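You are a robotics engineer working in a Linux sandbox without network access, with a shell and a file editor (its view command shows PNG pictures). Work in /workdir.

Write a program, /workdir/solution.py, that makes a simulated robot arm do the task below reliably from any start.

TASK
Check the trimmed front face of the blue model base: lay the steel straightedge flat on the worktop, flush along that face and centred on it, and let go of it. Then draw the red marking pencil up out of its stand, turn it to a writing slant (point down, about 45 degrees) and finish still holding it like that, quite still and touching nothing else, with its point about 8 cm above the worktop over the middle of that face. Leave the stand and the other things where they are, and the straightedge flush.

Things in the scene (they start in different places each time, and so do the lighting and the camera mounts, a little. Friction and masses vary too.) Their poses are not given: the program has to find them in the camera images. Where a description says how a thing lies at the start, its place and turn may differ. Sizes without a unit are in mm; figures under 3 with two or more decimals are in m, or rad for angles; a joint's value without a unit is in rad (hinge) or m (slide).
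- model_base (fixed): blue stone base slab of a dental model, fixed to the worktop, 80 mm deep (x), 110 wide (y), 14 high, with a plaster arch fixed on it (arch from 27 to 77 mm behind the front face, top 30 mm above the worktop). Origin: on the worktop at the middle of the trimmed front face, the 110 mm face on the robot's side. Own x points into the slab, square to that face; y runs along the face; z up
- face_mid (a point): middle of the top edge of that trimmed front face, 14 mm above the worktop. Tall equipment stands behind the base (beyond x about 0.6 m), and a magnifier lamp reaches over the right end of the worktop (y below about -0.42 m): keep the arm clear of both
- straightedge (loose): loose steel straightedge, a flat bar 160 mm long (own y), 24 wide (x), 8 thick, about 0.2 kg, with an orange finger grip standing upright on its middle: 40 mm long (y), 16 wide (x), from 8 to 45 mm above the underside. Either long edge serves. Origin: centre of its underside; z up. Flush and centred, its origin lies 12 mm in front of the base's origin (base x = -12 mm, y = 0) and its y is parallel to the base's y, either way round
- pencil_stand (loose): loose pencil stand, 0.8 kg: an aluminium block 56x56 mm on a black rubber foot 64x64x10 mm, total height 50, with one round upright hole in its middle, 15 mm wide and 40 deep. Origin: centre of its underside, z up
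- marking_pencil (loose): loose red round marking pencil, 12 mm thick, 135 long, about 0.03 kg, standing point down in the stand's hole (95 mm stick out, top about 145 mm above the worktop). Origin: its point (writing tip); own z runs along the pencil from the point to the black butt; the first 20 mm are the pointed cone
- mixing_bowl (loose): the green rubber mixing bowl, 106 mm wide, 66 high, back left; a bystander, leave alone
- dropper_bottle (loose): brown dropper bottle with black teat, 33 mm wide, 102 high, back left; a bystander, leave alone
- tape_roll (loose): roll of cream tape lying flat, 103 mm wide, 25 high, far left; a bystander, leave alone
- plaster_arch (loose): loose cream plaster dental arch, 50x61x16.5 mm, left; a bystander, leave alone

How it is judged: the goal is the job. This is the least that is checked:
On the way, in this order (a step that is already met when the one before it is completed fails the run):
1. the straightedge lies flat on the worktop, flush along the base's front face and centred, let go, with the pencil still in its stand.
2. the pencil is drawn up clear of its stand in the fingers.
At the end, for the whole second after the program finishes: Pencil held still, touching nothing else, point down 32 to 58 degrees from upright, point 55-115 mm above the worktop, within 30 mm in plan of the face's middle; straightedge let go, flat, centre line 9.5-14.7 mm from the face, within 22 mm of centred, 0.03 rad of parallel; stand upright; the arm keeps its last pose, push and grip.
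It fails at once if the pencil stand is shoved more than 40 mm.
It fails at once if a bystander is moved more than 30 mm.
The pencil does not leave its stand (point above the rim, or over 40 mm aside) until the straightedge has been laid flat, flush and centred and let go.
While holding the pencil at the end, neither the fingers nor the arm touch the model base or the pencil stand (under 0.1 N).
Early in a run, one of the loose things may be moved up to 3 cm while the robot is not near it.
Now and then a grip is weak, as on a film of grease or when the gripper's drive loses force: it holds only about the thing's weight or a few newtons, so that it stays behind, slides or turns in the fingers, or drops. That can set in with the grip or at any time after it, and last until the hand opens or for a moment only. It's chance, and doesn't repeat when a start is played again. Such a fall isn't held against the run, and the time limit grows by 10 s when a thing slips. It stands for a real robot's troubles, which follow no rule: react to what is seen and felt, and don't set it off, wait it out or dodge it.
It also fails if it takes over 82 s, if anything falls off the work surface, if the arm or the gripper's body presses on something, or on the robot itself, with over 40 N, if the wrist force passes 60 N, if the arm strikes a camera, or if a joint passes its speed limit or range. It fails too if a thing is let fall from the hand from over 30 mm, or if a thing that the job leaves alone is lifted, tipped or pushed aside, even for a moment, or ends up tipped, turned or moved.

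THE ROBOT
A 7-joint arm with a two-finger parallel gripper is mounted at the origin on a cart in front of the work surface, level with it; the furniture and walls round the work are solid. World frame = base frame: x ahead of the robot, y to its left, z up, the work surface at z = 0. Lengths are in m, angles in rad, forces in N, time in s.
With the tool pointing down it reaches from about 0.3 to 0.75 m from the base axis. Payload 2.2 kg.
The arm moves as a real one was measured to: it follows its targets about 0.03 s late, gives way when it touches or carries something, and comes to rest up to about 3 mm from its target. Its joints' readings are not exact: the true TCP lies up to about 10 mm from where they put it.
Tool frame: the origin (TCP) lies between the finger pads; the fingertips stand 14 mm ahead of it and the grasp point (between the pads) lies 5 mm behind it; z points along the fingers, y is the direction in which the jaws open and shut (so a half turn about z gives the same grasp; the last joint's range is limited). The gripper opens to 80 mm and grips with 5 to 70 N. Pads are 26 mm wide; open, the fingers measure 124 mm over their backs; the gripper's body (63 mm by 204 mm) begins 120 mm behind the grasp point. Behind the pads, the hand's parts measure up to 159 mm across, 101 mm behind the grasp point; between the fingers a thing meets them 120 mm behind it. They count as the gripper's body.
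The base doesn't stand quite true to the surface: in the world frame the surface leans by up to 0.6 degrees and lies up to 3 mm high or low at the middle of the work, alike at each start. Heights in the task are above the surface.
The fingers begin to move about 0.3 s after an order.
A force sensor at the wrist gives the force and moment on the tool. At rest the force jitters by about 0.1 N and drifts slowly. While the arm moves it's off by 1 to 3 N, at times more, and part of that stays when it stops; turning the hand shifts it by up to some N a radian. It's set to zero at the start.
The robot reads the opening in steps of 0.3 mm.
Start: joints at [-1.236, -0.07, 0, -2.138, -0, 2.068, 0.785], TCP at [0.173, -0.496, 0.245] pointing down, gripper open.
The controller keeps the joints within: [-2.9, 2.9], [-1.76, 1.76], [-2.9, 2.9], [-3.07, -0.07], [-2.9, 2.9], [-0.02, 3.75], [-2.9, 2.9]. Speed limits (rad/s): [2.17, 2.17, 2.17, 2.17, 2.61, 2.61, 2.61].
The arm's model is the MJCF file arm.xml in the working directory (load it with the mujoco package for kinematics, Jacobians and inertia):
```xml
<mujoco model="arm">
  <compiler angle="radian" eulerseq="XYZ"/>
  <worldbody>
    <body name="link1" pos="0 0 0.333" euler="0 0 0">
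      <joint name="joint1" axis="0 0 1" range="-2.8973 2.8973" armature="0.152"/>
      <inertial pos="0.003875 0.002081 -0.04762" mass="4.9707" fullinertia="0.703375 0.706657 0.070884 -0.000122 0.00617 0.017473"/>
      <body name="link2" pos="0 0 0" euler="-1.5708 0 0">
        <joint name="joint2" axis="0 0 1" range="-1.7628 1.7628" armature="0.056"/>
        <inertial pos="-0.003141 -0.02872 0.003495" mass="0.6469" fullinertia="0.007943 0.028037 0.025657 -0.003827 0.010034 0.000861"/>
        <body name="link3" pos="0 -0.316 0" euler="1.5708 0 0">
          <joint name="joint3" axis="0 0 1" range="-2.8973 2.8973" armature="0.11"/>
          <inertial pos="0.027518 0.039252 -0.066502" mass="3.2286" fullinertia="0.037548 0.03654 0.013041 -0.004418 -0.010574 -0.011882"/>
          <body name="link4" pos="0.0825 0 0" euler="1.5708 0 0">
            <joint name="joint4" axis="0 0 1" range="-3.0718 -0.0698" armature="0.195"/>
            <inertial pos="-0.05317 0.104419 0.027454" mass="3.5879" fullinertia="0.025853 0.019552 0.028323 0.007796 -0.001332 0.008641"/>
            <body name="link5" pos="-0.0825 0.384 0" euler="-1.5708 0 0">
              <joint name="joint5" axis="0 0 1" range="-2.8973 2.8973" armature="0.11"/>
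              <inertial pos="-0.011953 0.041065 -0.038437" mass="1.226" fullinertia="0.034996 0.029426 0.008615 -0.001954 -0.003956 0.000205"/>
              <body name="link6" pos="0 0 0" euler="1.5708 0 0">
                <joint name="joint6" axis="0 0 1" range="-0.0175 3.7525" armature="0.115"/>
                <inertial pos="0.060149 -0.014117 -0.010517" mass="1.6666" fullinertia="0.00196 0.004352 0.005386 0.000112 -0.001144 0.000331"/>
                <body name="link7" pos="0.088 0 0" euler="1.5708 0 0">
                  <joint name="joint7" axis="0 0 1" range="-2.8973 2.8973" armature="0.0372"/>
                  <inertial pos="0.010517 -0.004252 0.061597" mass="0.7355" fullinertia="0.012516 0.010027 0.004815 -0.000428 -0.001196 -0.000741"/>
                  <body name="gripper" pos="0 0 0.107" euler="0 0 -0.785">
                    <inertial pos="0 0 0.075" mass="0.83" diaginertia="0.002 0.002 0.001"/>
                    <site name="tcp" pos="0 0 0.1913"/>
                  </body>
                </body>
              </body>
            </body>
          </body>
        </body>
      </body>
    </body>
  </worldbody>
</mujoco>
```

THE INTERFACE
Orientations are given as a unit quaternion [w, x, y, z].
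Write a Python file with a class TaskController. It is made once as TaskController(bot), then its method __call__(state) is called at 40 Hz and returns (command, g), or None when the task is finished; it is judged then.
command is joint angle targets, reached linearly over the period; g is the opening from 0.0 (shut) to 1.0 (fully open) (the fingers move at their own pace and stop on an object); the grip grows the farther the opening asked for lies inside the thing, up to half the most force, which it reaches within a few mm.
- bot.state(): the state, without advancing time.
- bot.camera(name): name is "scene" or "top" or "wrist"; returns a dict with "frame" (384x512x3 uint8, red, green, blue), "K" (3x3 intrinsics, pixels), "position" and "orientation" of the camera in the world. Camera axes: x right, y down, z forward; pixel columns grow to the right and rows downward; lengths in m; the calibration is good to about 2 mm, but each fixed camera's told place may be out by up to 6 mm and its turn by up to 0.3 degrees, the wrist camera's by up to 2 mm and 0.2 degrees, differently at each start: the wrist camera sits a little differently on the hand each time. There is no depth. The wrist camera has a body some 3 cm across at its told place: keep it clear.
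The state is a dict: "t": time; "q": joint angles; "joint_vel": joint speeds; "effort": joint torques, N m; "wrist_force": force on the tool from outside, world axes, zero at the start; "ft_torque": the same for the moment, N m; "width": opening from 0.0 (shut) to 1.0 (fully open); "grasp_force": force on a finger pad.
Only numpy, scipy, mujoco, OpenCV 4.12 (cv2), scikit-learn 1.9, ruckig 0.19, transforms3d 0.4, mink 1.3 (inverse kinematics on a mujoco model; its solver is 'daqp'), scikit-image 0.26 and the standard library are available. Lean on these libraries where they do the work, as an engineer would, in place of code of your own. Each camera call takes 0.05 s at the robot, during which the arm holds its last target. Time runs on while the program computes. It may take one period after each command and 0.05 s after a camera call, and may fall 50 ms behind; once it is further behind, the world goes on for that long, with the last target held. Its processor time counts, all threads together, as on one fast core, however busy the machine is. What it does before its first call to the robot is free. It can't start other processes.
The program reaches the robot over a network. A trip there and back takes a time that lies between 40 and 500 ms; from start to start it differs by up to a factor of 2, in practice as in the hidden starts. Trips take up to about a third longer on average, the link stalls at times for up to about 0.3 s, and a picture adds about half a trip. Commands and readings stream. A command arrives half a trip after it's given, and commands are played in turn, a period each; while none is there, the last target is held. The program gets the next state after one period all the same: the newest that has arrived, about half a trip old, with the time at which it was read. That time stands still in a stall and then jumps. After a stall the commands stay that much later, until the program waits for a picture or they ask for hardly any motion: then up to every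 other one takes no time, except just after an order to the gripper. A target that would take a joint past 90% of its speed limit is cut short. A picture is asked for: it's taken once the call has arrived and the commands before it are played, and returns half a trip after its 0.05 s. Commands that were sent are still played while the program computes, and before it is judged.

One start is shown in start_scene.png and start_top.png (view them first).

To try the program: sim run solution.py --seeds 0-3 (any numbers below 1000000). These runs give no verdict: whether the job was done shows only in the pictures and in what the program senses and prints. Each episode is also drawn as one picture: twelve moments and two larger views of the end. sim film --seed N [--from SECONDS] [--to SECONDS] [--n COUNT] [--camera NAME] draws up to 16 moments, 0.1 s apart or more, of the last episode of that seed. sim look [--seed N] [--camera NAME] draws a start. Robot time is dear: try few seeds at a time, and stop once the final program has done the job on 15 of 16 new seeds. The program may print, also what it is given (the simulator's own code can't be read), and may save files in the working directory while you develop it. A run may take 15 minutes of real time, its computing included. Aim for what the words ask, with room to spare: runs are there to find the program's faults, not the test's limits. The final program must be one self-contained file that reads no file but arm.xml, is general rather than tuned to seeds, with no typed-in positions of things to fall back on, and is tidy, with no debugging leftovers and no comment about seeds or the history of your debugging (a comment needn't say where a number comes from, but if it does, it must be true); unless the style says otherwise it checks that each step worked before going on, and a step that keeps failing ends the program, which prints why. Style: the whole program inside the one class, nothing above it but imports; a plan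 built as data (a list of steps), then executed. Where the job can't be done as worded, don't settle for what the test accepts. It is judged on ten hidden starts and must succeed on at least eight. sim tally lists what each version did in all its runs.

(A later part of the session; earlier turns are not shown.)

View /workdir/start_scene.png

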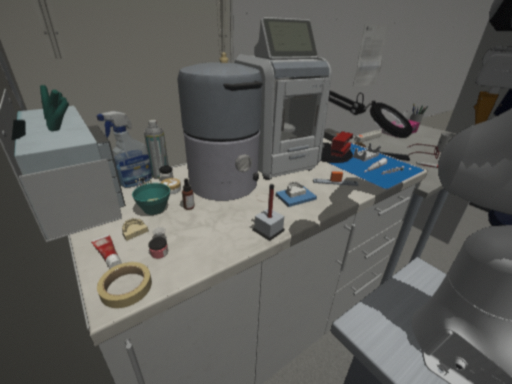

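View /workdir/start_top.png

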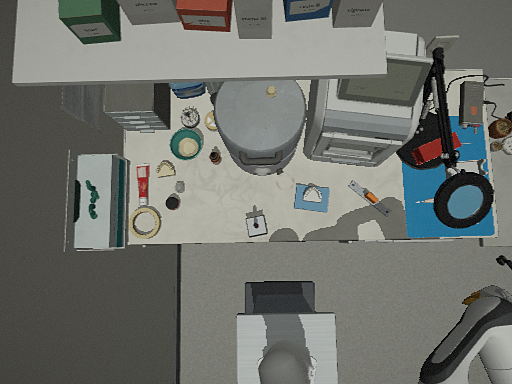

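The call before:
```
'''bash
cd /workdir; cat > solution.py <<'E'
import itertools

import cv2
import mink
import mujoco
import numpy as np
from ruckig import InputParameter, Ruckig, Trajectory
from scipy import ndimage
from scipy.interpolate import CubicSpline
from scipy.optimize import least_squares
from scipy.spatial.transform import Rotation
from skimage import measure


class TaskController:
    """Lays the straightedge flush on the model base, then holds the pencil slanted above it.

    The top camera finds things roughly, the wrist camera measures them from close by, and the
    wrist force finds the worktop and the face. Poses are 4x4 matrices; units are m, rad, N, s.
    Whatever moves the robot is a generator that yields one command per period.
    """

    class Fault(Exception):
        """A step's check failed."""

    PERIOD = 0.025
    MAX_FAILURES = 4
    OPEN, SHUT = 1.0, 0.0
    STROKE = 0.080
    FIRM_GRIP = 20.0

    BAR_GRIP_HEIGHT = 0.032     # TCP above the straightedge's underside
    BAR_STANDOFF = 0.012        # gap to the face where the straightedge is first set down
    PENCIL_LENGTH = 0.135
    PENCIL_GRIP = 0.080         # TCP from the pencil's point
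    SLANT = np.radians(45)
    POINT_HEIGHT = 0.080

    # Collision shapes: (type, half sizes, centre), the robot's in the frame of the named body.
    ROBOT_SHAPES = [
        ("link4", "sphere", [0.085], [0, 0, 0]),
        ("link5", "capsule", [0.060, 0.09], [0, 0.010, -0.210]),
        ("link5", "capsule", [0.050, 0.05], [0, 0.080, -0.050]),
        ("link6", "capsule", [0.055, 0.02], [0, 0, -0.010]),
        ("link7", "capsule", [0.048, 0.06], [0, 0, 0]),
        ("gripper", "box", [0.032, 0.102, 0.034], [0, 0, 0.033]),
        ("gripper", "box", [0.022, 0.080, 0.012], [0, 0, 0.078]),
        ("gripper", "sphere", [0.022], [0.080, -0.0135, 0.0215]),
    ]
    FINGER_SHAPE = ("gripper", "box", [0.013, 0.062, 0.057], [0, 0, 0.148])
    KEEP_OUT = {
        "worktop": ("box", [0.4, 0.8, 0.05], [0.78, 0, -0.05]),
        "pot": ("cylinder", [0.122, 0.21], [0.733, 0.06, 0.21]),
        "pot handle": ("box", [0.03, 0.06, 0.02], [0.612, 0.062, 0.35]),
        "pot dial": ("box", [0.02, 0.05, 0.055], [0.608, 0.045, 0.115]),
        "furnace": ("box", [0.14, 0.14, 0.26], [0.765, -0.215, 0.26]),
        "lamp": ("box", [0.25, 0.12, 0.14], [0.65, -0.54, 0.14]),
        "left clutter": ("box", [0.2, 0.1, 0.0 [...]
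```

View /workdir/pics/m.png

```text
0.1665329933166504
base [461.2517 -10.5599   0.    ] yaw -0.3216 z [0. 0. 1.]
bar [539.0071 152.4532   0.    ] yaw 0.0027 z [0. 0. 1.]
stand [ 540. -300.    0.] yaw 0.0000 z [0. 0. 1.]
pencil [ 540. -300.   10.] yaw 0.0000 z [0. 0. 1.]
bowl [707.5504 295.4842   0.    ] yaw 0.0000 z [0. 0. 1.]
bottle [625.3839 235.174    0.    ] yaw 0.0000 z [0. 0. 1.]
     share 1.00base base_hi [462.9142 -16.5558  -0.6891] yaw -0.3403 z [ 0.0001 -0.0004  1.    ] 0.02s
     share 1.00base base [463.6707 -16.7424  -1.6433] yaw -0.3354 z [ 0.0004 -0.0014  1.    ] 0.02s
     share 1.00base edge [460.9841 -17.9297  -0.96  ] yaw -0.3320 z [ 0.0006 -0.0009  1.    ] 0.01s
     share 1.00     share 1.00bar base_hi [549.1421 133.0206  -5.    ] yaw -0.0126 z [-0.0065 -0.0088  0.9999] 0.04s
     share 1.00     share 1.00bar edge [542.7309 129.2197   3.6411] yaw -0.0388 z [-0.0077  0.0011  1.    ] 0.05s
     share 1.00     share 0.80bar edge_lo [543.0471 129.1247   3.5304] yaw -0.0384 z [-0.0096 -0.0001  1.    ] 0.05s
     share 1.00     share 1.00     share 1.00bar edge_at the orange patch does not match the straightedge
     share 1.00     share 1.00bar after [542.4204 129.       3.298 ] yaw -0.0403 z [-0.0093 -0.0005  1.    ] 0.04s
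     share 1.00pencil pen_far [ 541.2093 -313.8294    4.7949] yaw 0.0005 z [ 0.0486 -0.0214  0.9986] 0.02s
     share 1.00pencil pen [ 536.6482 -312.5244    4.8571] yaw 0.0009 z [ 0.065  -0.0282  0.9975] 0.02s
0.0918111801147461
base [482.3977 -34.2023   0.    ] yaw -0.2709 z [0. 0. 1.]
bar [ 469.9265 -157.2842    0.    ] yaw 0.9355 z [0. 0. 1.]
stand [453. 135.   0.] yaw 0.0000 z [0. 0. 1.]
pencil [453. 135.  10.] yaw 0.0000 z [0. 0. 1.]
bowl [711.0203 322.1159   0.    ] yaw 0.0000 z [0. 0. 1.]
bottle [635.7971 254.6795   0.    ] yaw 0.0000 z [0. 0. 1.]
     share 0.97base base_hi [480.6905 -45.573   -1.8849] yaw -0.2924 z [ 0.0004 -0.0005  1.    ] 0.02s
     share 1.00base base [481.1591 -45.9569  -1.4918] yaw -0.2881 z [ 0.0011 -0.0008  1.    ] 0.01s
     share 1.00base edge [479.1168 -46.5347   0.3533] yaw -0.2886 z [ 0.0011 -0.001   1.    ] 0.01s
     share 1.00     share 0.82bar base_hi [ 479.6412 -194.967    -1.7126] yaw 0.9038 z [0.0062 0.0065 1.    ] 0.04s
     share 1.00     share 0.73bar edge [ 479.7125 -194.5709    2.7151] yaw 0.9159 z [0.0052 0.0086 0.9999] 0.04s
     share 1.00     share 0.97bar edge_lo [ 478.7235 -195.2794    0.8903] yaw 0.9064 z [0.0158 0.0049 0.9999] 0.05s
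     share 0.98     share 0.96     share 1.00bar edge_at the orange patch does not match the straightedge
     share 1.00     share 0.93bar after [ 480.0771 -194.875     2.9111] yaw 0.9129 z [0.0068 0.0073 1.    ] 0.04s
     share 1.00pencil pen_far [454.2789 128.1366   6.7894] yaw 0.0008 z [ 0.0338 -0.0476  0.9983] 0.02s
     share 0.99pencil pen [453.5883 128.8055   6.6283] yaw 0.0009 z [ 0.0351 -0.0541  0.9979] 0.03s
35 the pencil is not to be seen
```

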